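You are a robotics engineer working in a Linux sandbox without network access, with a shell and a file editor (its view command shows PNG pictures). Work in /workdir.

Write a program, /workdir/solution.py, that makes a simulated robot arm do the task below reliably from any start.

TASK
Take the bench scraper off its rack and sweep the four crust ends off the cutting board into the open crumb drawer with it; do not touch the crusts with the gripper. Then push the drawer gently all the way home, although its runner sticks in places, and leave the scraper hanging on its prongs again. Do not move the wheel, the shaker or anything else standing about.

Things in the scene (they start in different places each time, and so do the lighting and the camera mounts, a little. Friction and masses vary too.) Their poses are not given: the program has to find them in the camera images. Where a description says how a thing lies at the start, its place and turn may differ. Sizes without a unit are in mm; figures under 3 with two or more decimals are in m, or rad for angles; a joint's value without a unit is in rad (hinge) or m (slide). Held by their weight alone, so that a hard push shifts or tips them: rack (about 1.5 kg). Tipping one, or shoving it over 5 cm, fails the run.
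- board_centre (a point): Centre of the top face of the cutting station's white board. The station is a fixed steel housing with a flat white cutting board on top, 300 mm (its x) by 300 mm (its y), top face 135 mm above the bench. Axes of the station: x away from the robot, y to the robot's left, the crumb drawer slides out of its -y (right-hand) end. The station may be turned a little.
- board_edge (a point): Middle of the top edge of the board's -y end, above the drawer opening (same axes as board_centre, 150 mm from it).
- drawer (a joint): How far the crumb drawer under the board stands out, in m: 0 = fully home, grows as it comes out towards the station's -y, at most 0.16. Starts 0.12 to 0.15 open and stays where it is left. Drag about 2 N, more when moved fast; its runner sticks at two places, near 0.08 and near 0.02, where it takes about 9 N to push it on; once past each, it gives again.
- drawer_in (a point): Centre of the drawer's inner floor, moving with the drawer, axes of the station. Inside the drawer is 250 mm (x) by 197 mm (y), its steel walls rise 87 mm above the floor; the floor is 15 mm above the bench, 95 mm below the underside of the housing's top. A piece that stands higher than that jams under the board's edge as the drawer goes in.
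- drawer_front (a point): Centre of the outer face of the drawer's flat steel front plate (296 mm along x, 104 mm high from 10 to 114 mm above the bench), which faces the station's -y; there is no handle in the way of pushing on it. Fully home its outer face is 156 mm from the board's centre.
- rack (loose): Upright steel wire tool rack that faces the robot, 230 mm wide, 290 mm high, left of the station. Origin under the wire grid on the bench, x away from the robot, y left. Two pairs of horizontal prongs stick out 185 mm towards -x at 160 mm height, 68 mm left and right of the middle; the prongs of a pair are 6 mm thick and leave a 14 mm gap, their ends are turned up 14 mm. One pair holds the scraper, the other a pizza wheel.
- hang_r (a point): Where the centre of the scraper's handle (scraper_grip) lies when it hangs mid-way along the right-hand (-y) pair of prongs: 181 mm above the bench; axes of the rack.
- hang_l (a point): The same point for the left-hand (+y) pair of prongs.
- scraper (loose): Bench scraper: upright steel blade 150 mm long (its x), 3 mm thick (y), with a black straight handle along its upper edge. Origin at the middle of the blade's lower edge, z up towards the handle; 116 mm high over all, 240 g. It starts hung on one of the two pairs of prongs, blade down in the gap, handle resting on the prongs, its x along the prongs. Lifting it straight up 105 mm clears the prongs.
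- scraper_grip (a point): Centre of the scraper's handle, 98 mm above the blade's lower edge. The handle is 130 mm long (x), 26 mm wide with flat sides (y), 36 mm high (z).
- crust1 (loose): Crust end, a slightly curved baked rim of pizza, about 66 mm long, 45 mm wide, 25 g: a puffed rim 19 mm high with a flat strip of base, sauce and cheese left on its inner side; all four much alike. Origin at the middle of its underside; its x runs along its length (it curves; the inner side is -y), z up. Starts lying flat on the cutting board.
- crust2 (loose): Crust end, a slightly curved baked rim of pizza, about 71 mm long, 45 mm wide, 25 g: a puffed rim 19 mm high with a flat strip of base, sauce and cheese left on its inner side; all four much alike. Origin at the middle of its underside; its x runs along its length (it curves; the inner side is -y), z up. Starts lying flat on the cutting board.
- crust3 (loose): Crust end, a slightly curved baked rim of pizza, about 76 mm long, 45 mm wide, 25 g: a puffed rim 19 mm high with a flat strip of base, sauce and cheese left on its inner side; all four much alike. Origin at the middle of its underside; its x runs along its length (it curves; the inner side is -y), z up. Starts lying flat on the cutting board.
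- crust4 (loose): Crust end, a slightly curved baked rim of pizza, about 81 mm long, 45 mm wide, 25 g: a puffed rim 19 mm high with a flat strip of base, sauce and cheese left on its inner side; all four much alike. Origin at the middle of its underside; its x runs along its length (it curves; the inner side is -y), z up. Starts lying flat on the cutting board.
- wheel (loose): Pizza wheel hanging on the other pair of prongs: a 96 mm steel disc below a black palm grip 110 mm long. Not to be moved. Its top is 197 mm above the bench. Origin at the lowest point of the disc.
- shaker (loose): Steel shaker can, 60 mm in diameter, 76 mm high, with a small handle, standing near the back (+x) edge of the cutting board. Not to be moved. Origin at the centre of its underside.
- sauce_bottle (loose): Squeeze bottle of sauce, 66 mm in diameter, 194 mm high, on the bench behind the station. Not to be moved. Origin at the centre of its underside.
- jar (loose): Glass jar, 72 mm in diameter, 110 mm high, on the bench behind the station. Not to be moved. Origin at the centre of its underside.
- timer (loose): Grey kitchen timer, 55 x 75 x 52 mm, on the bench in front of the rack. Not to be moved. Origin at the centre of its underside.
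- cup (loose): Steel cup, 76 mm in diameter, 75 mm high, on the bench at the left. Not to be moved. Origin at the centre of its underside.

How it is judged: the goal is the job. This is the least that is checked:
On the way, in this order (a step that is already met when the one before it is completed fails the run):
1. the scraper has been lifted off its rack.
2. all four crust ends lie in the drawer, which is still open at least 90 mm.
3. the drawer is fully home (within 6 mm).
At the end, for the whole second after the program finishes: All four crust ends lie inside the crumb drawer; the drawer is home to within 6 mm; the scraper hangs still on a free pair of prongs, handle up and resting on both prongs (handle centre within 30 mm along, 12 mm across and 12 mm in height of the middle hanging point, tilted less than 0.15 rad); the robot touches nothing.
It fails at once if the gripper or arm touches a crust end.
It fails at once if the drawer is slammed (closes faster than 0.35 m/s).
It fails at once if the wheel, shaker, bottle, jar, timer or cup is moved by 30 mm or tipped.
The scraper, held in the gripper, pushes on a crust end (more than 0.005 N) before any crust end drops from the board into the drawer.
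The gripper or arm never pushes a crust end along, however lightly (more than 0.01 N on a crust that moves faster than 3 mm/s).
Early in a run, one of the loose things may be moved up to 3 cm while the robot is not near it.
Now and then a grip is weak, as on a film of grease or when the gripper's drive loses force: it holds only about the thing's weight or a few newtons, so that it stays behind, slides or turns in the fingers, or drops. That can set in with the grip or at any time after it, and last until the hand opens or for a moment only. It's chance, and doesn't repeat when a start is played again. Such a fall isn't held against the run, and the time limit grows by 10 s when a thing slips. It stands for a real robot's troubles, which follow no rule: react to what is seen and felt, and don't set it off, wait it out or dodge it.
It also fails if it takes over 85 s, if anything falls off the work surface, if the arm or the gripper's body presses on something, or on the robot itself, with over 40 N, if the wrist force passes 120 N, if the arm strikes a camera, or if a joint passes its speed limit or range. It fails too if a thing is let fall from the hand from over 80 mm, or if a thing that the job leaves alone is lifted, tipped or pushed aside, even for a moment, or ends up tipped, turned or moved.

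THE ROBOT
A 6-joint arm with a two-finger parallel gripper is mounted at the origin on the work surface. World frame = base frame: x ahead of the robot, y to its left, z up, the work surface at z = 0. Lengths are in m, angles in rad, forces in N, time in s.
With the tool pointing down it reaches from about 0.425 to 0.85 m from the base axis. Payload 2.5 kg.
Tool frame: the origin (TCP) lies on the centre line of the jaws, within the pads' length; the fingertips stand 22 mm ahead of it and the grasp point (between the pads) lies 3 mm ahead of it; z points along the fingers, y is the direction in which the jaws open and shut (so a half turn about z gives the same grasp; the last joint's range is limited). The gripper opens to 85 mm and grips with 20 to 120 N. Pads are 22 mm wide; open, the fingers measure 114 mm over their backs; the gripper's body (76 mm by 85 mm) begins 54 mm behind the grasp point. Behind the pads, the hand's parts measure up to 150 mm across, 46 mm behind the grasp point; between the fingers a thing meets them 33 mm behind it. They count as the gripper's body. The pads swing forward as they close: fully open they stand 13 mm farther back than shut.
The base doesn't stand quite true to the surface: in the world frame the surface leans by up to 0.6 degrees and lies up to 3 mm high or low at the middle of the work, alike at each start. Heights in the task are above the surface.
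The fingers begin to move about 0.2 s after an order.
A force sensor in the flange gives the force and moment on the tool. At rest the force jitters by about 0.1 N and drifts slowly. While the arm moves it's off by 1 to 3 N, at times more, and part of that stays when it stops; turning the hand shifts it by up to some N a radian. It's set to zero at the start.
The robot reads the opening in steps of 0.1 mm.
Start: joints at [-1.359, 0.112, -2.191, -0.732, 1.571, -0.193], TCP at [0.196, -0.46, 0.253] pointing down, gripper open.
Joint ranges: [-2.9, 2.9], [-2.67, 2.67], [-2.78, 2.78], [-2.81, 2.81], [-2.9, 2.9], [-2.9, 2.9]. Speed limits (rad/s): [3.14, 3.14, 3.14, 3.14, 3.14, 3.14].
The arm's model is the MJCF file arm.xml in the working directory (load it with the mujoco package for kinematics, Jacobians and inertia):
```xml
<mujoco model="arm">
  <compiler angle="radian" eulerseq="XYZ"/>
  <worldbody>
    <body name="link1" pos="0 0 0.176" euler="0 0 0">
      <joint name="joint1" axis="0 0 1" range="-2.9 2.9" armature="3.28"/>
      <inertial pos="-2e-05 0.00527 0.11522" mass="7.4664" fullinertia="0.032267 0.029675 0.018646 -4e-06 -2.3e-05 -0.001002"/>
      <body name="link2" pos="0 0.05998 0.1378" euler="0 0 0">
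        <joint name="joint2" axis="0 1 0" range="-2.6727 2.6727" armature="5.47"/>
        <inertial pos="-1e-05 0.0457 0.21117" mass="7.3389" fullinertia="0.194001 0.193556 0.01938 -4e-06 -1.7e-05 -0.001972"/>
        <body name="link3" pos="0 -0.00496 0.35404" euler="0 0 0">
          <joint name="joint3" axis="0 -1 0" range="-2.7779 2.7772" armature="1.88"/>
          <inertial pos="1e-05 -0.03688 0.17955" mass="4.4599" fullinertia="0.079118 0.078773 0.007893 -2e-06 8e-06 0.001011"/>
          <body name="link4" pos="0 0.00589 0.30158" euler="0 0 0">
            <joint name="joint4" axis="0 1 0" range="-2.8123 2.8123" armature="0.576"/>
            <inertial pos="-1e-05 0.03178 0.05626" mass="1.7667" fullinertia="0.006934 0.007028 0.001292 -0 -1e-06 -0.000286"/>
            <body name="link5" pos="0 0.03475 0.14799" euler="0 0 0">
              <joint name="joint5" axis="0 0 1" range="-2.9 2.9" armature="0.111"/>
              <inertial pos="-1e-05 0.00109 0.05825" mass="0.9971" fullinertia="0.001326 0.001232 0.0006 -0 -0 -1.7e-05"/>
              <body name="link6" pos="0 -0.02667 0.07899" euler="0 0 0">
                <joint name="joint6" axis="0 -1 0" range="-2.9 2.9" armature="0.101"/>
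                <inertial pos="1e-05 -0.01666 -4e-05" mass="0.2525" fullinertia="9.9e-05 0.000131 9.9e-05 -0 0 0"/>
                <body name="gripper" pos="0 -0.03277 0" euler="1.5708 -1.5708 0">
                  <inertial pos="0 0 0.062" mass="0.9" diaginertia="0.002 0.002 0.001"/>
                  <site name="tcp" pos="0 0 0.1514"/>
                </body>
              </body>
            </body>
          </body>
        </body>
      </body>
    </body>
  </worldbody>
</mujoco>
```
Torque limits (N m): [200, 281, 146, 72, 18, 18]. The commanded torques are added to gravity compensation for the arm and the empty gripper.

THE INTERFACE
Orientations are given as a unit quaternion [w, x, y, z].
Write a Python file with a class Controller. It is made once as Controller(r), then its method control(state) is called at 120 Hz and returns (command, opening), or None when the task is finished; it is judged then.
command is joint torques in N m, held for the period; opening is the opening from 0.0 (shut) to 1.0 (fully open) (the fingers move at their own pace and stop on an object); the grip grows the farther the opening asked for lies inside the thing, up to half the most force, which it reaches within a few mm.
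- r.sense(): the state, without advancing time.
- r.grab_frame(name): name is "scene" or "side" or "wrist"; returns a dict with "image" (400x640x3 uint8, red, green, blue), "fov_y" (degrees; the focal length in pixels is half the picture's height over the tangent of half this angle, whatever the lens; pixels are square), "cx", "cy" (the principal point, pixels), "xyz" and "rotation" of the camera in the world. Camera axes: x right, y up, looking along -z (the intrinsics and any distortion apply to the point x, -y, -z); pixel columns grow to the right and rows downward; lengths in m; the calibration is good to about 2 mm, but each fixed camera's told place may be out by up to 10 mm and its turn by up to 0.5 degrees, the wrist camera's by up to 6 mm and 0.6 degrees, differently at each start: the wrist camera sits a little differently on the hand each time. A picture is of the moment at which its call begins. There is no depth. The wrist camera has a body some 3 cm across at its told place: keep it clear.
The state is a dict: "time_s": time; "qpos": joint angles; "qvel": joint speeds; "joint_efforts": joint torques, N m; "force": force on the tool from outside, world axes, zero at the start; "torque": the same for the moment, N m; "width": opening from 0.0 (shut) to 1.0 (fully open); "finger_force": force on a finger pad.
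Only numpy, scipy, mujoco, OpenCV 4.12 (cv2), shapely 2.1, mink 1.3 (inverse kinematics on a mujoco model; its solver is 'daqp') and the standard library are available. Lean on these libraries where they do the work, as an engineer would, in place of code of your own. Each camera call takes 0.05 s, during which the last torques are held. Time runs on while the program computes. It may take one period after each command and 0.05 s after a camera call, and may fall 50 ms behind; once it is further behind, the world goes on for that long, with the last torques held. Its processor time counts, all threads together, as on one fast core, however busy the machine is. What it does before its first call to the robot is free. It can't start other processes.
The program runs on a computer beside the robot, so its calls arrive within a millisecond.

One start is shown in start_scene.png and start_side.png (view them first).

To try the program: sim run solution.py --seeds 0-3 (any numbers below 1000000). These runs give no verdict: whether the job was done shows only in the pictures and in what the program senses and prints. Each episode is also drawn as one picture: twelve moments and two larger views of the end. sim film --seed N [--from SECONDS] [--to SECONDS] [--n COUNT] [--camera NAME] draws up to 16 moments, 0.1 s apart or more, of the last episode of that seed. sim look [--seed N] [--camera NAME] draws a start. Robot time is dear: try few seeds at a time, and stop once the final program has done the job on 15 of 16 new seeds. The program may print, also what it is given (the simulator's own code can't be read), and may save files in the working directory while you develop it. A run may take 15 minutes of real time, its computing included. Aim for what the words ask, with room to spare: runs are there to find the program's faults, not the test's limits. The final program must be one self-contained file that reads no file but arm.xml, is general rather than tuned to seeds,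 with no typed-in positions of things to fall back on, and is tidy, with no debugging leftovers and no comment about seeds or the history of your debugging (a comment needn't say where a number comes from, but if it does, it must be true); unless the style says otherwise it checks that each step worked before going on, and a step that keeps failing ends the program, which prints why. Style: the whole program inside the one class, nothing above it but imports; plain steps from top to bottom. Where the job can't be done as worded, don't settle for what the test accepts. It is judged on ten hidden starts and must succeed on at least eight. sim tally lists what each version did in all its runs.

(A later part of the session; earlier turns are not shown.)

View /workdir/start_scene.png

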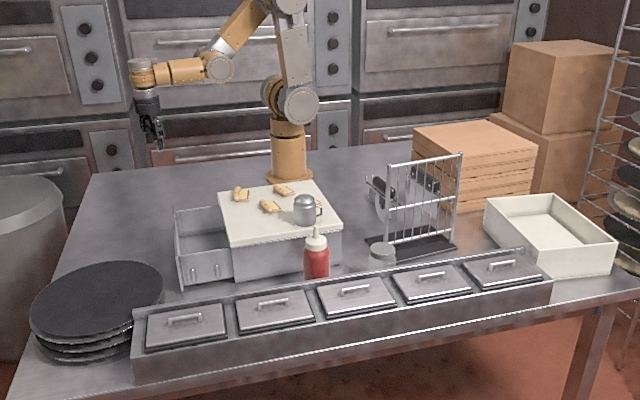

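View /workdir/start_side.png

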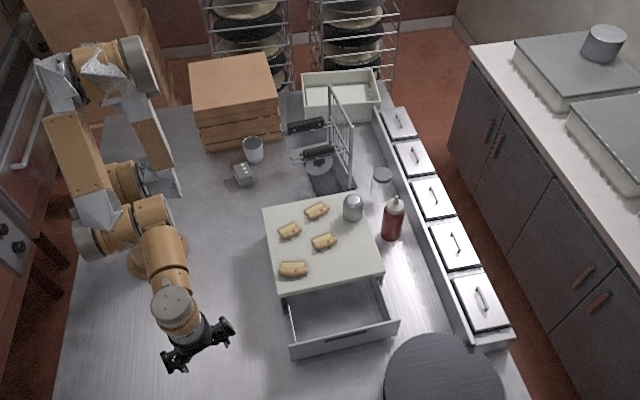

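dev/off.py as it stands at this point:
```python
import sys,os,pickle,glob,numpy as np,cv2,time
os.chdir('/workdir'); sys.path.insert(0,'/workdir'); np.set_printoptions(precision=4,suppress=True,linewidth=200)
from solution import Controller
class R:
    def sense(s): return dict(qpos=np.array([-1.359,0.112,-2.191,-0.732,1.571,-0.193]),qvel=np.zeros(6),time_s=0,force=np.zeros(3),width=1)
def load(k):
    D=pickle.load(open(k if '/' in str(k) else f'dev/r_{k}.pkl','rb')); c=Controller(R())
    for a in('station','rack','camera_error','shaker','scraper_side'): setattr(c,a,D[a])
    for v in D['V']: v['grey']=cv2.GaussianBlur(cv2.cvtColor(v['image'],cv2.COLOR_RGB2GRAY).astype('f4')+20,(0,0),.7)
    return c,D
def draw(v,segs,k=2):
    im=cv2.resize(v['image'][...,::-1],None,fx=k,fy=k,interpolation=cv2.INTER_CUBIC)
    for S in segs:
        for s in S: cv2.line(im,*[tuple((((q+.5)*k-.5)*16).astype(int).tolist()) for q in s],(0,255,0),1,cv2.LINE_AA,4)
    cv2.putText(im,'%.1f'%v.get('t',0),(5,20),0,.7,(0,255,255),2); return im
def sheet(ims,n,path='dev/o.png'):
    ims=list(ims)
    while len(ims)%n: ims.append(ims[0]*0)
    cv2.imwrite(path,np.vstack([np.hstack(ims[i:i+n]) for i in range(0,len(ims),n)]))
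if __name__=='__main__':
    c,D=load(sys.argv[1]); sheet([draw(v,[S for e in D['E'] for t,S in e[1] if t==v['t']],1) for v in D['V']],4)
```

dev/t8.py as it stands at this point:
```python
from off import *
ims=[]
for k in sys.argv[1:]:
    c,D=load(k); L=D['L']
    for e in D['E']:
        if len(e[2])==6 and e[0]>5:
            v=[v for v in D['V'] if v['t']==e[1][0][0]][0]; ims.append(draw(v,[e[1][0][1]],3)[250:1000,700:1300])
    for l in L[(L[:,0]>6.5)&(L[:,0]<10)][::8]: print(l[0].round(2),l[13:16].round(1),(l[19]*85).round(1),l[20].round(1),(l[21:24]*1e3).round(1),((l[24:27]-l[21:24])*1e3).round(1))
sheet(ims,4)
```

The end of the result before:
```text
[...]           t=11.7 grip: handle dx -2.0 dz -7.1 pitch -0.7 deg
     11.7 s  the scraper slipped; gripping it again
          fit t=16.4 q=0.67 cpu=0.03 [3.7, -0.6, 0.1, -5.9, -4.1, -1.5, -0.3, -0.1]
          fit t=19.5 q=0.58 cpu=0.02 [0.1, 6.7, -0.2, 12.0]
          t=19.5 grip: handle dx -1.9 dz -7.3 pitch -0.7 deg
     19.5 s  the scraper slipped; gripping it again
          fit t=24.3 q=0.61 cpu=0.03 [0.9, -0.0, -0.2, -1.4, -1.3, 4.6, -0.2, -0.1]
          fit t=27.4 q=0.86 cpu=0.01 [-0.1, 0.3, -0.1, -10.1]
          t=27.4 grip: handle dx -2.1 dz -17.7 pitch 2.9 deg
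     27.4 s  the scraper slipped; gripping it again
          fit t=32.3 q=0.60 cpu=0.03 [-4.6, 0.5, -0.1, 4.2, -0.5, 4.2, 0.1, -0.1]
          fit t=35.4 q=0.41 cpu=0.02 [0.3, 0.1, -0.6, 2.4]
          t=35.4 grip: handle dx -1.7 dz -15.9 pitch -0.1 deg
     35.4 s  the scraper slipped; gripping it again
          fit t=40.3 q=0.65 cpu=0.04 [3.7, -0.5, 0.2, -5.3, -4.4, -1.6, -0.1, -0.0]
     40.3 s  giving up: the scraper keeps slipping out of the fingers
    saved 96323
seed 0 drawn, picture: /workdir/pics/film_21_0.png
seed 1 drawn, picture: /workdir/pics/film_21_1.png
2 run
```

```bash
cd /workdir; cat > dev/t8.py <<'E'
from off import *
ims=[]
for k in sys.argv[1:]:
    c,D=load(k); L=D['L']
    for e in D['E']:
        if len(e[2])==4:
            col=[]
            for (t,S),k_ in zip(e[1],(2,5)):
                v=[v for v in D['V'] if v['t']==t][0]; im=cv2.copyMakeBorder(draw(v,[S],k_),400,400,400,400,0); u=((S.reshape(-1,2).mean(0) if k_==5 else np.array([335,200]))*k_).astype(int)+400
                col.append(im[u[1]-200:u[1]+200,u[0]-200:u[0]+200].copy())
            col=np.vstack(col); cv2.putText(col,'%.1f ff=%.0f'%(t,L[np.searchsorted(L[:,0],t)-1,20]),(5,20),0,.7,(0,255,255),2); ims.append(col)
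sheet(ims,5)
E
python dev/t8.py 472 96323
```

View /workdir/dev/o.png

View /workdir/pics/film_21_0.png

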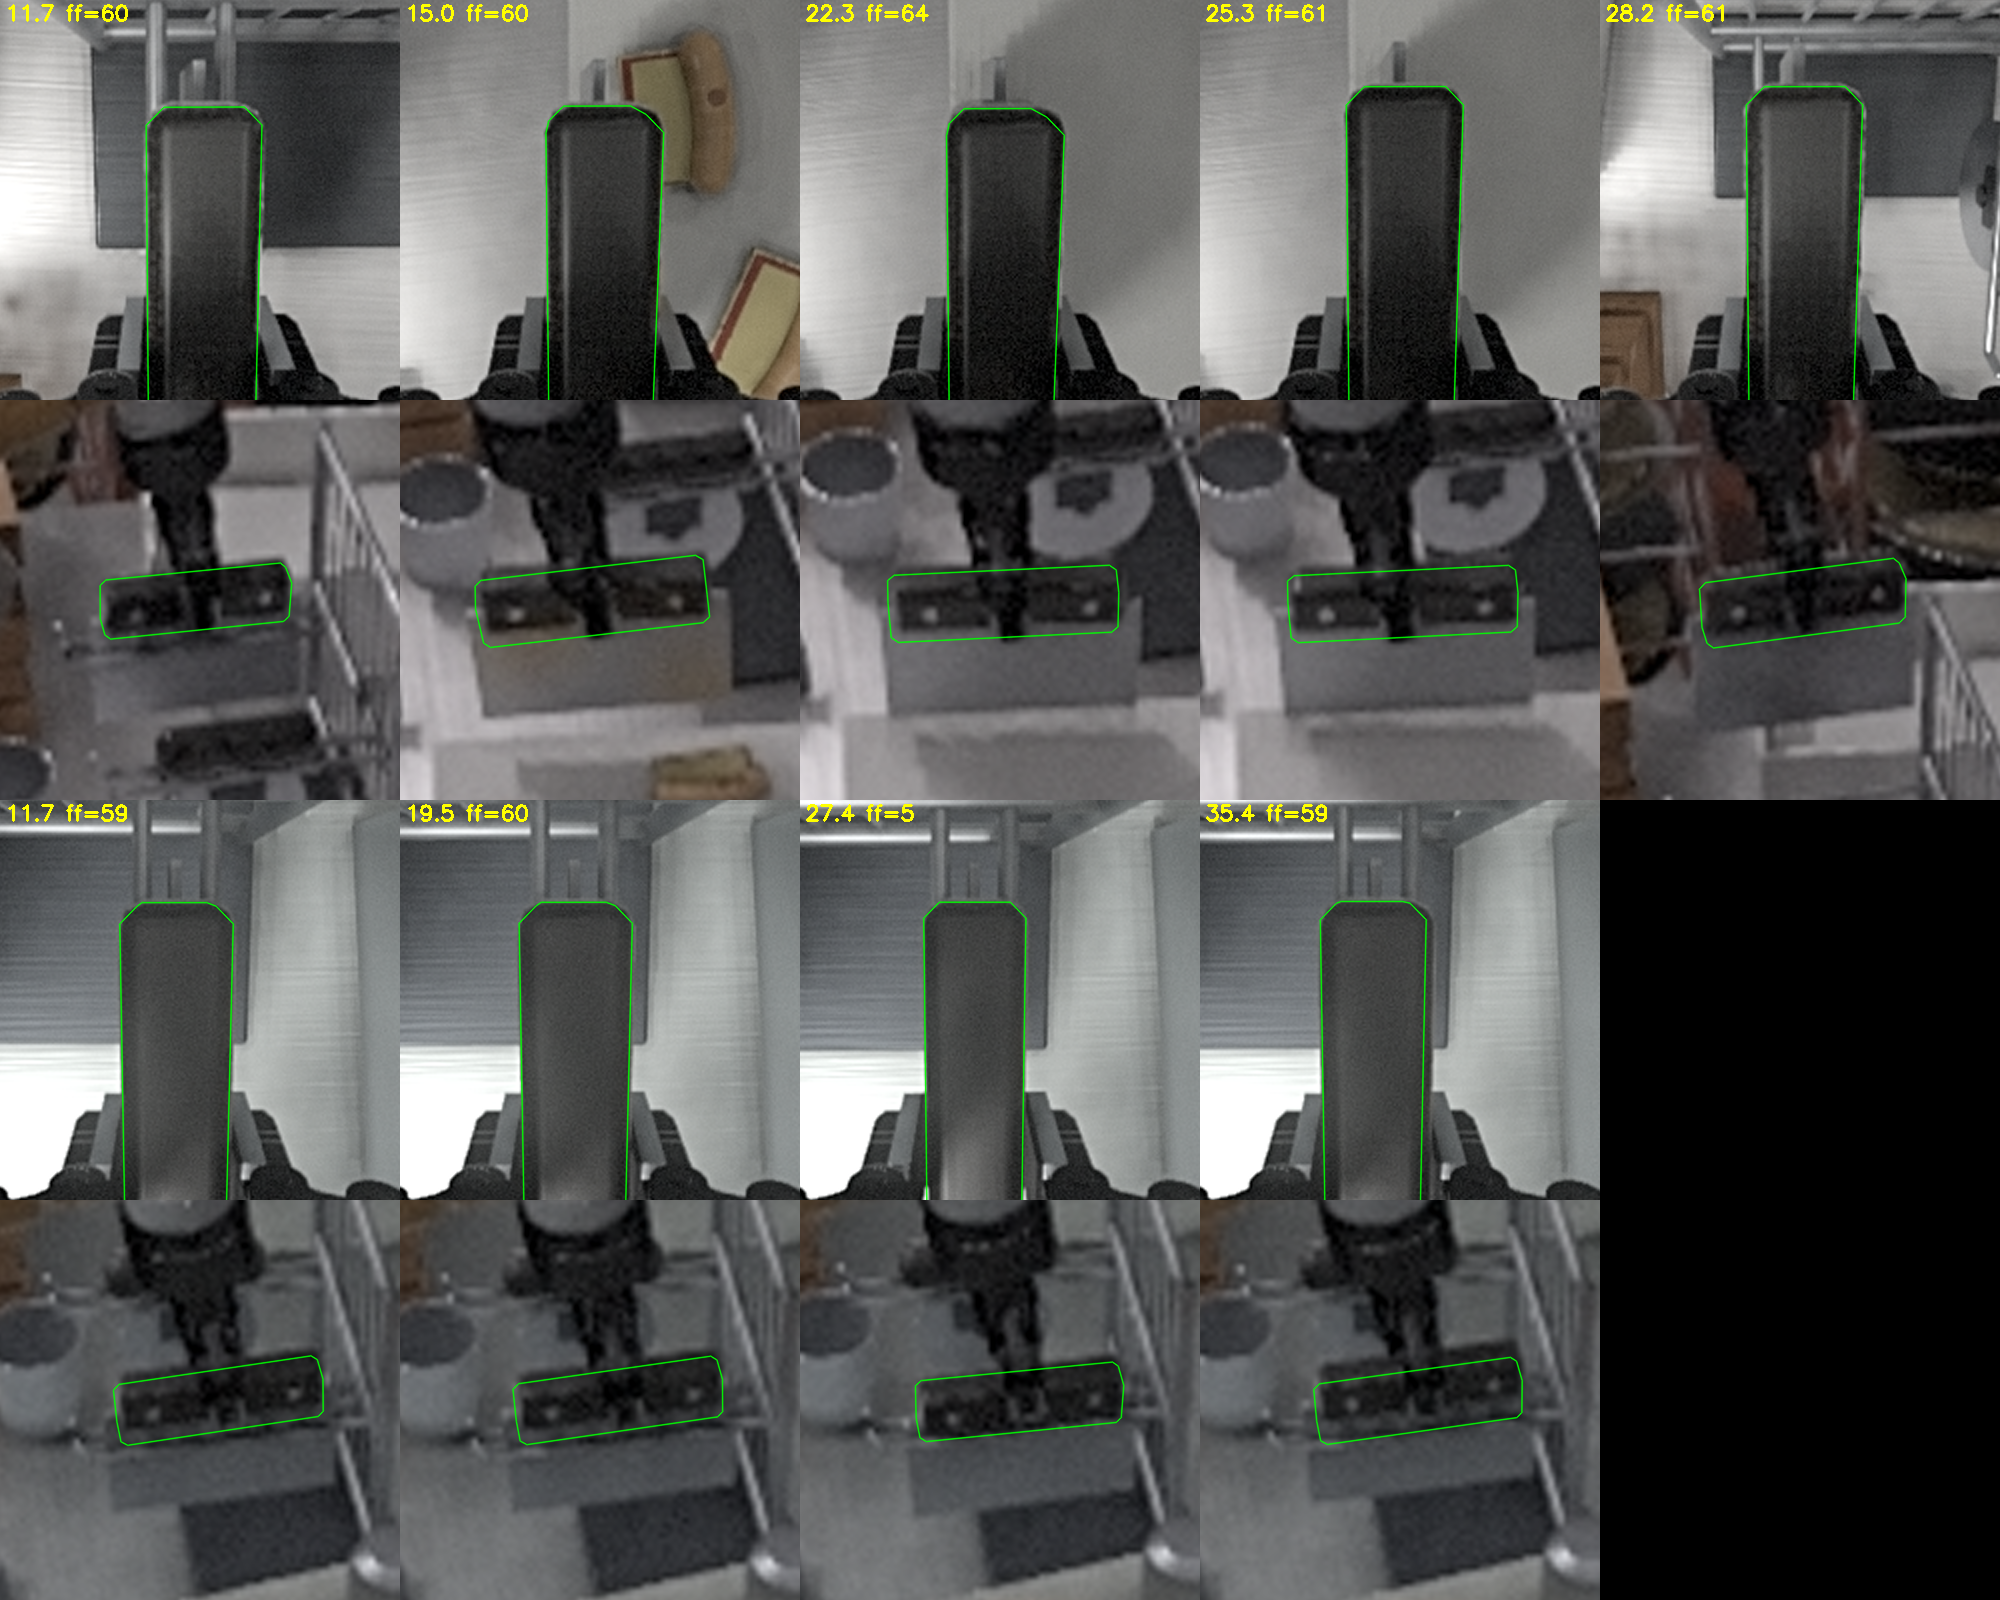

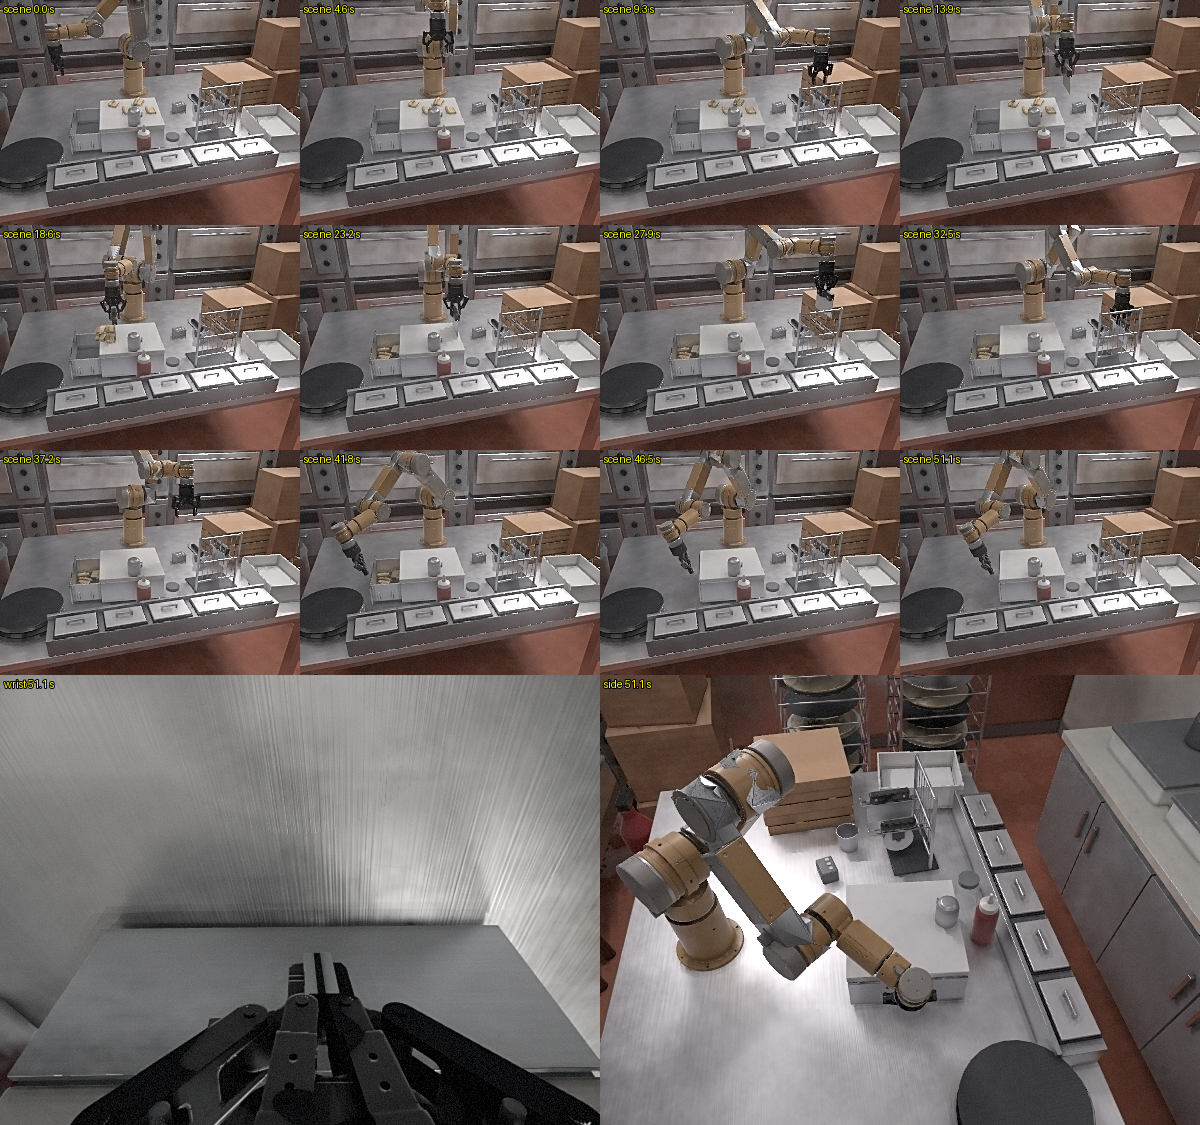

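```bash
cd /workdir; cat > dev/t12.py <<'E'
from off import *
import mujoco
c,D=load(472); L=D['L']; Si=np.linalg.inv(c.station)
def show(a,b,n):
  for l in L[(L[:,0]>a)&(L[:,0]<b)][::n]: print(l[0].round(2),l[13:16].round(1),l[16:19].round(2),l[20].round(),((Si@np.r_[l[21:24],1])[:3]*1e3).round(1),((l[24:27]-l[21:24])*1e3).round(1))
show(15,20.5,20); print(); show(31.5,33,8);print(); show(41,46.4,24);show(45.2,45.8,4)
for t in (19,45.5):
  l=L[np.searchsorted(L[:,0],t)]; c.data.qpos[:]=l[1:7]; mujoco.mj_kinematics(c.model,c.data); print(l[1:7],c.data.xpos)
print(L[:,1:7].min(0),L[:,1:7].max(0))
sheet([draw(v,[],2) for v in D['V'][-1:]],1,'dev/o1.png')
for hy,ch in ((.013,.004),(.0125,.005),(.013,.007)):
 print(hy,ch)
 for k in (472,96323):
  c,D=load(k)
  for e in D['E']:
    if len(e[2])==4:
        v=[v for v in D['V'] if v['t']==e[1][0][0]][0]
        up=c.nudge([0,0,.098,np.pi/2,0,0]); p0=v['tool']@np.linalg.inv(c.good_grip)@up; C=c.box(.065,.018,hy,ch)
        p,sc=c.search([(v,c.outline(v,p0,C))],p0,1,(.02,.024),.002,.24,spacing=5); E=c.outline(v,p,C)
        x,q=c.fit(lambda x:[(v,c.project(v,p@c.pose(*x[:3],yaw=x[3]),E),1)],[.003,.003,.0005,.03],3)
        r=np.linalg.solve(p0,p@c.pose(*x[:3],yaw=x[3])); print(k,round(v['t'],1),(r[:3,3]*1e3).round(1),np.degrees(r[1,0]).round(1),'z40 %.1f'%((r[1,3]+.04*r[1,0])*1e3),round(sc,2),round(q,2))
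E
python dev/t12.py
```

View /workdir/dev/o1.png

```text
15.01 [-8.5 -2.9 -3.2] [-0.07  0.5   0.04] 60.0 [-48.3 144.  133.6] [ 0.1 -0.2  0.2]
15.22 [-8.6 -2.8 -2.9] [-0.09  0.51  0.04] 60.0 [-48.2 144.  131.4] [-0.3 -0.1 -0.4]
15.39 [-8.3 -3.5 -2.8] [-0.1   0.45  0.05] 60.0 [-47.6 144.  123.3] [-0.1  0.3  0.2]
15.56 [-8.3 -3.8 -2.8] [-0.1   0.39  0.05] 60.0 [-47.1 144.  115.9] [-0.1  0.1  0.2]
15.72 [-8.1 -2.9 -2.5] [-0.08  0.39  0.05] 60.0 [-47.  144.  114.5] [0.  0.2 0.1]
15.89 [-8.  -2.7 -1.8] [-0.07  0.35  0.05] 60.0 [-47.  144.  114.2] [0.1 0.1 0.3]
16.06 [-8.  -3.1 -2.3] [-0.09  0.38  0.06] 60.0 [-47.  144.  112.7] [0.2 0.  0.2]
16.23 [-8.3 -3.  -2.5] [-0.09  0.38  0.06] 60.0 [-47.  144.  111.2] [ 0.  -0.1  0.1]
16.39 [-9.  -3.2 -1.3] [-0.1   0.38  0.05] 60.0 [-47. 144. 110.] [ 0.2 -0.1  0.4]
16.56 [-9.3 -2.8  0.5] [-0.04  0.3   0.07] 60.0 [-47.  143.5 109.7] [0.3 0.4 0.5]
16.73 [-8.5 -1.4  0.9] [0.13 0.06 0.12] 61.0 [-46.8 141.2 109.8] [0.3 0.4 0.1]
16.89 [-7.8 -2.3  0.4] [0.08 0.11 0.11] 60.0 [-46.4 136.  110. ] [ 0.1  0.2 -0. ]
17.06 [-8.2 -2.   0.1] [0.09 0.17 0.12] 60.0 [-45.8 127.4 110.1] [-0.   0.3  0. ]
17.23 [-8.4 -2.2  0.3] [0.14 0.11 0.13] 60.0 [-45.  115.  109.9] [0.1 0.8 0. ]
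17.39 [-8.1 -2.   0.3] [0.12 0.1  0.12] 60.0 [-43.9  98.9 109.8] [0.1 0.9 0.1]
17.56 [-9.  -1.1  0.1] [0.16 0.05 0.13] 60.0 [-42.6  79.5 109.5] [-0.1  1.2  0.2]
17.73 [-9.3 -1.3  0.8] [0.17 0.05 0.12] 61.0 [-41.   57.3 109.9] [-0.2  1.4 -0.2]
17.89 [-7.9 -0.6  0.2] [0.14 0.11 0.12] 60.0 [-39.4  33.  110. ] [-0.2  1.3 -0.3]
18.06 [-8.8 -1.7 -0.7] [0.12 0.17 0.11] 60.0 [-37.6   7.6 109.7] [-0.1  1.3 -0.2]
18.23 [-8.9 -2.8  0.1] [0.14 0.14 0.1 ] 60.0 [-35.8 -18.2 109.2] [0.1 1.3 0. ]
18.39 [-8.4 -1.8  0.7] [0.12 0.13 0.11] 60.0 [-34.1 -43.5 109.2] [ 0.   1.3 -0. ]
18.56 [-9.5 -1.9  0.6] [0.11 0.14 0.1 ] 60.0 [-32.5 -67.2 109.1] [ 0.   1.2 -0.1]
18.73 [-8.8 -1.7 -0.2] [0.07 0.16 0.12] 60.0 [-31.  -88.6 108.8] [-0.1  1.  -0. ]
18.89 [-7.9 -2.1 -0.7] [0.05 0.2  0.09] 60.0 [ -29.7 -107.1  108.2] [-0.2  0.8 -0.2]
19.06 [-8.7 -2.9 -1.8] [-0.03  0.29  0.06] 60.0 [ -28.7 -122.1  107.2] [-0.1  0.6 -0. ]
19.23 [-8.8 -2.5 -0.9] [-0.05  0.3   0.08] 64.0 [ -27.9 -133.3  106.3] [-0.1  0.3  0.1]
19.39 [-8.6 -2.5  0.3] [-0.01  0.26  0.06] 64.0 [ -27.4 -140.9  105.5] [0.1 0.1 0.3]
19.56 [-7.9 -1.8  0.9] [0.14 0.26 0.07] 64.0 [ -27.1 -145.1  105.7] [0.  0.1 0.1]
19.73 [-8.3 -1.9  0.3] [0.09 0.27 0.07] 64.0 [ -27.  -146.8  105.7] [-0.1  0.   0. ]
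19.89 [-8.4 -1.8  0.6] [0.09 0.29 0.07] 64.0 [ -27.  -147.   105.7] [-0.1  0.1  0. ]
20.06 [-8.3 -2.5 -4.2] [-0.05  0.43  0.06] 64.0 [ -27.  -147.   108.3] [-0.4  0.2 -1.3]
20.23 [-9.  -2.9 -3.8] [-0.07  0.41  0.06] 64.0 [ -27.  -147.   115.3] [-0.1  0.1 -0.7]
20.39 [-8.4 -3.4 -2.9] [-0.1   0.4   0.05] 64.0 [ -27.  -147.   119.4] [-0.1  0.  -0.3]

31.51 [-9.8 -3.9 -3.3] [-0.15  0.53  0.07] 61.0 [-12.2 475.1  70.2] [-0.3 -0.1 -0.6]
31.58 [-9.6 -4.4 -2.8] [-0.13  0.49  0.07] 61.0 [-12.2 475.1  69.2] [-0.1 -0.   0. ]
31.64 [-9.3 -3.9 -2. ] [-0.14  0.45  0.06] 61.0 [-12.2 475.1  68.2] [0.3 0.1 0.7]
31.71 [-9.6 -4.  -3.7] [-0.15  0.51  0.07] 61.0 [-12.2 475.1  67.2] [-0.3 -0.1 -0.4]
31.78 [-9.1 -4.2 -2.6] [-0.14  0.48  0.07] 61.0 [-12.2 475.1  66.2] [-0.  -0.   0.1]
31.84 [-9.  -3.9 -2.2] [-0.13  0.44  0.06] 61.0 [-12.2 475.1  65.2] [0.3 0.1 0.6]
31.91 [-8.9 -4.5 -3.6] [-0.15  0.49  0.07] 61.0 [-12.2 475.1  64.2] [-0.2 -0.1 -0.3]
31.98 [-9.3 -4.2 -2.8] [-0.15  0.47  0.06] 61.0 [-12.2 475.1  63.2] [-0.  -0.   0.1]
32.04 [-8.7 -3.6 -2.5] [-0.13  0.45  0.07] 61.0 [-12.2 475.1  62.2] [0.2 0.1 0.4]
32.11 [-9.2 -4.  -3.2] [-0.16  0.48  0.06] 61.0 [-12.2 475.1  61.2] [-0.1 -0.  -0.1]
32.17 [-9.4 -4.3 -2.5] [-0.14  0.47  0.05] 61.0 [-12.2 475.1  60.2] [-0.  -0.   0.1]
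32.24 [-9.2 -4.  -2.8] [-0.14  0.46  0.06] 61.0 [-12.2 475.1  59.2] [0.1 0.1 0.3]
32.31 [-8.6 -4.3 -3.5] [-0.13  0.48  0.06] 61.0 [-12.2 475.1  58.2] [-0.1  0.  -0.1]
32.38 [-9.4 -4.  -2.6] [-0.13  0.47  0.07] 61.0 [-12.2 475.1  57.2] [-0.   0.1  0.1]
32.44 [-9.3 -4.1 -2.9] [-0.1   0.42  0.06] 61.0 [-12.2 475.1  56.9] [-0.1  0.  -0.1]
32.51 [-9.1 -3.8 -2.7] [-0.13  0.47  0.06] 61.0 [-12.2 475.1  56.9] [0.1 0.2 0.4]
32.58 [-9.2 -4.4 -3.1] [-0.16  0.48  0.06] 61.0 [-12.2 475.1  56.9] [0.  0.1 0.1]
32.64 [-9.2 -4.6 -0.5] [-0.15  0.42  0.06] 0.0 [-12.2 475.1  56.9] [0.2 0.1 0.4]
32.71 [-9.1 -3.9 -0.7] [-0.13  0.42  0.07] 0.0 [-12.2 475.1  56.9] [0.4 0.2 0.9]
32.78 [-9.3 -4.2 -0.4] [-0.15  0.43  0.07] 0.0 [-12.2 475.1  56.9] [0.1 0.1 0.3]
32.84 [-9.3 -4.  -0.7] [-0.14  0.42  0.07] 0.0 [-12.2 475.1  56.9] [0.2 0.1 0.5]
32.91 [-9.6 -4.1 -0.9] [-0.14  0.43  0.06] 0.0 [-12.2 475.1  56.9] [0.2 0.1 0.3]
32.98 [-9.6 -4.  -0.7] [-0.15  0.44  0.06] 0.0 [-12.2 475.1  56.9] [0. 0. 0.]

41.01 [ 3.7 -1.5  2.3] [-0.32 -0.12 -0.04] 0.0 [   0.  -333.2   14.5] [-0.4 -0.2  1.1]
41.21 [ 3.6 -1.9  2.3] [-0.33 -0.12 -0.06] 0.0 [   0.  -333.2  -13.3] [-0.3 -0.1  0.8]
41.41 [ 3.8 -1.5  2.5] [-0.31 -0.11 -0.05] 0.0 [  -0.  -333.2  -25. ] [-0.  -0.   0.2]
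41.61 [ 4.6 -2.3  2.8] [-0.31 -0.14 -0.06] 0.0 [   0.  -329.5  -25.6] [ 0.5  0.2 -0.1]
41.81 [ 3.7 -2.1  2.2] [-0.3  -0.13 -0.06] 0.0 [  -0.  -321.5  -25.6] [ 0.4 -0.1  0. ]
42.01 [ 4.2 -2.2  2.5] [-0.3  -0.13 -0.06] 0.0 [  -0.  -313.5  -25.6] [ 0.3 -0.2  0.2]
42.21 [ 4.9 -1.4  2.7] [-0.31 -0.14 -0.07] 0.0 [   0.  -305.5  -25.6] [ 0.2 -0.2  0.1]
42.41 [ 2.1 -4.   3.4] [-0.59  0.25  0.08] 1.0 [   0.  -297.5  -25.6] [-0.3 -0.7  0.1]
42.61 [ 1.5 -4.6  4.1] [-0.64  0.29  0.09] 1.0 [   0.  -289.5  -25.6] [-0.2 -0.5  0.1]
42.81 [ 2.2 -4.1  4.1] [-0.62  0.26  0.09] 1.0 [   0.  -281.5  -25.6] [-0.1 -0.3 -0. ]
43.01 [ 1.8 -4.5  3.7] [-0.67  0.18  0.04] 1.0 [   0.  -273.5  -25.6] [-0.  -0.3  0. ]
43.21 [ 2.1 -4.7  3.8] [-0.64  0.2   0.06] 1.0 [   0.  -265.5  -25.6] [-0.  -0.3  0. ]
43.41 [ 1.6 -4.5  3.9] [-0.61  0.23  0.08] 1.0 [   0.  -257.5  -25.6] [-0.  -0.3  0. ]
43.61 [ 2.8 -9.   2.7] [-1.46  0.05 -0.05] 3.0 [  -0.  -249.5  -25.6] [-0.1 -0.9  0.2]
43.81 [ 4.2 -3.5  2.6] [-0.58 -0.14 -0.08] 1.0 [  -0.  -241.5  -25.6] [ 0.3  0.7 -0.2]
44.01 [ 4.5 -4.6  2.3] [-0.76 -0.23 -0.13] 1.0 [  -0.  -233.5  -25.6] [ 0.2 -0.   0. ]
44.21 [ 5.4 -4.8  1.5] [-0.85 -0.4  -0.21] 1.0 [   0.  -225.5  -25.6] [ 0.1 -0.3  0.1]
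44.41 [ 5.2 -5.   1.8] [-0.82 -0.45 -0.23] 1.0 [   0.  -217.5  -25.6] [ 0.1 -0.3  0.1]
44.61 [ 5.6 -5.6  3.7] [-0.76 -0.46 -0.24] 1.0 [   0.  -209.5  -25.6] [ 0.1 -0.4  0.1]
44.81 [ 5.7 -5.2  4.2] [-0.7  -0.48 -0.23] 1.0 [   0.  -201.5  -25.6] [ 0.1 -0.4  0.1]
45.01 [ 5.4 -5.4  4.6] [-0.69 -0.38 -0.19] 1.0 [   0.  -193.5  -25.6] [-0.1 -0.4  0. ]
45.21 [ 4.6 -4.2  4.5] [-0.53 -0.25 -0.13] 1.0 [   0.  -185.5  -25.6] [ 0.   0.7 -0.3]
45.41 [ 4.8 -5.2  0.3] [-1.01 -0.29 -0.18] 1.0 [   0.  -177.5  -25.6] [-0.4 -0.4 -0.3]
45.61 [ 10.4 -20.7 -10. ] [-4.61 -1.34 -0.78] 9.0 [  -0.  -169.5  -25.6] [-0.8 -3.   0.1]
45.81 [ 17.2 -32.4 -18.5] [-7.66 -2.46 -1.34] 15.0 [   0.  -169.9  -25.6] [-0.8 -2.3  0.3]
46.01 [ 4.3 -0.2  1.9] [-0.22 -0.13 -0.06] 0.0 [   0.  -182.5  -25.6] [ 1.5  5.7 -0.5]
46.21 [ 4.2 -1.5  2.3] [-0.31 -0.11 -0.05] 0.0 [  -0.  -197.4  -25.6] [ 0.7  2.2 -0.2]
45.21 [ 4.6 -4.2  4.5] [-0.53 -0.25 -0.13] 1.0 [   0.  -185.5  -25.6] [ 0.   0.7 -0.3]
45.24 [ 4.2 -4.3  3.3] [-0.54 -0.27 -0.14] 1.0 [  -0.  -184.2  -25.6] [-0.2  0.6 -0.5]
45.28 [ 4.  -3.6  2.3] [-0.52 -0.22 -0.12] 0.0 [   0.  -182.9  -25.6] [-0.3  0.5 -0.6]
45.31 [ 3.2 -2.2  2.1] [-0.4  -0.09 -0.05] 0.0 [  -0.  -181.5  -25.6] [-0.3  0.5 -0.5]
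45.34 [ 3.7 -3.8  1.7] [-0.73 -0.15 -0.09] 1.0 [  -0.  -180.2  -25.6] [-0.3  0.5 -0.5]
45.38 [ 4.1 -5.  -0.2] [-0.94 -0.15 -0.11] 1.0 [  -0.  -178.9  -25.6] [-0.3 -0.  -0.3]
45.41 [ 4.8 -5.2  0.3] [-1.01 -0.29 -0.18] 1.0 [   0.  -177.5  -25.6] [-0.4 -0.4 -0.3]
45.44 [ 4.7 -5.8 -0.3] [-1.06 -0.3  -0.18] 1.0 [   0.  -176.2  -25.6] [-0.4 -0.6 -0.2]
45.48 [ 3.5 -5.2  0.1] [-0.97 -0.17 -0.12] 1.0 [   0.  -174.9  -25.6] [-0.4 -0.5 -0.2]
45.51 [ 3.5 -4.8  1. ] [-0.85 -0.07 -0.07] 1.0 [  -0.  -173.5  -25.6] [-0.3 -0.3 -0.2]
45.54 [  4.9 -10.9  -0.1] [-1.99 -0.45 -0.29] 4.0 [   0.  -172.2  -25.6] [-0.4 -0.7 -0.2]
45.58 [  7.9 -14.3  -7. ] [-3.25 -0.85 -0.5 ] 6.0 [   0.  -170.9  -25.6] [-0.6 -1.9  0. ]
45.61 [ 10.4 -20.7 -10. ] [-4.61 -1.34 -0.78] 9.0 [  -0.  -169.5  -25.6] [-0.8 -3.   0.1]
45.64 [ 14.7 -28.5 -17.1] [-6.78 -2.05 -1.15] 13.0 [   0.  -168.2  -25.6] [-1.  -4.1  0.3]
45.68 [ 18.  -34.3 -21. ] [-8.31 -2.7  -1.48] 16.0 [  -0.  -167.9  -25.6] [-1.1 -4.3  0.4]
45.71 [ 16.  -31.8 -17.9] [-7.5  -2.29 -1.27] 14.0 [   0.  -168.   -25.6] [-1.  -4.2  0.3]
45.74 [ 17.5 -31.6 -18.6] [-7.41 -2.57 -1.4 ] 14.0 [   0.  -168.3  -25.6] [-1.  -3.9  0.3]
45.78 [ 18.4 -33.6 -19.3] [-7.85 -2.64 -1.43] 15.0 [  -0.  -169.   -25.6] [-0.9 -3.3  0.3]
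[-0.6322  0.2701 -2.1568 -0.9284  1.6163 -0.5346] [[ 0.      0.      0.    ]
 [ 0.      0.      0.176 ]
 [ 0.0354  0.0484  0.3138]
 [ 0.1087 -0.0114  0.655 ]
 [ 0.2717 -0.1235  0.4272]
 [ 0.4113 -0.1827  0.4379]
 [ 0.4771 -0.2294  0.417 ]
 [ 0.4799 -0.2296  0.3844]]
[-0.7729  0.6668 -1.8479 -0.7241  1.8477  0.8608] [[ 0.      0.      0.    ]
 [ 0.      0.      0.176 ]
 [ 0.0419  0.0429  0.3138]
 [ 0.1952 -0.1135  0.592 ]
 [ 0.3259 -0.2328  0.3478]
 [ 0.4536 -0.3088  0.3155]
 [ 0.5099 -0.3534  0.2733]
 [ 0.5112 -0.3422  0.2425]]
[-1.3595 -0.2615 -2.3572 -1.0989  1.4694 -0.7553] [ 0.4691  0.8324 -1.3537 -0.1934  1.861   1.0069]
0.013 0.004
472 11.6 [-2.  -5.1  0.6] -0.7 z40 -5.6 0.3 0.89
472 14.9 [-1.8 -3.2  0.5] -1.7 z40 -4.3 0.36 0.94
472 22.2 [-2.4 -2.1  0.4] -0.7 z40 -2.6 0.35 0.93
472 25.2 [ 3.1 -4.8  0.4] 0.6 z40 -4.4 0.4 0.95
472 28.0 [ 2.8 -4.1  0.4] -0.6 z40 -4.5 0.36 0.77
96323 11.5 [-1.8 -4.6 -0. ] -1.4 z40 -5.6 0.36 0.85
96323 19.4 [-1.8 -4.6 -0.2] -1.5 z40 -5.6 0.36 0.93
96323 27.2 [ -1.8 -20.9  -0.1] -0.1 z40 -21.0 0.39 0.93
96323 35.2 [-1.5 -5.3 -0. ] -0.1 z40 -5.3 0.36 0.89
0.0125 0.005
472 11.6 [-1.8  2.1  0.2] -2.2 z40 0.5 0.31 0.85
472 14.9 [-1.6  3.3  0.1] -1.8 z40 2.0 0.32 0.89
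472 22.2 [-1.9  3.6  0.1] -0.7 z40 3.1 0.33 0.89
472 25.2 [3.2 0.6 0. ] 1.1 z40 1.4 0.38 0.9
472 28.0 [2.5 3.3 0.1] -2.2 z40 1.7 0.35 0.86
96323 11.5 [-1.8  2.4 -0.1] -2.0 z40 0.9 0.33 0.87
96323 19.4 [-1.7  2.5 -0.3] -2.1 z40 1.0 0.33 0.91
96323 27.2 [ -1.7 -13.1  -0.2] -1.8 z40 -14.4 0.37 0.85
96323 35.2 [  3.3 -10.2  -0.2] 13.8 z40 -0.6 0.33 0.43
0.013 0.007
472 11.6 [-1.8 -2.   0.6] -0.8 z40 -2.6 0.26 0.79
472 14.9 [0.9 5.7 0.5] -10.1 z40 -1.4 0.34 0.67
472 22.2 [-0.4  5.3  0.4] -6.3 z40 0.9 0.32 0.71
472 25.2 [5.8 0.3 0.4] -2.1 z40 -1.2 0.36 0.76
472 28.0 [5.5 1.  0.4] -3.0 z40 -1.0 0.33 0.68
96323 11.5 [ 0.4  3.  -0. ] -6.7 z40 -1.7 0.34 0.82
96323 19.4 [ 1.   5.7 -0.2] -12.0 z40 -2.7 0.35 0.81
96323 27.2 [  0.9 -10.1  -0.1] -12.4 z40 -18.7 0.38 0.84
96323 35.2 [ 1.1  7.1 -0. ] -12.8 z40 -1.9 0.34 0.82
```

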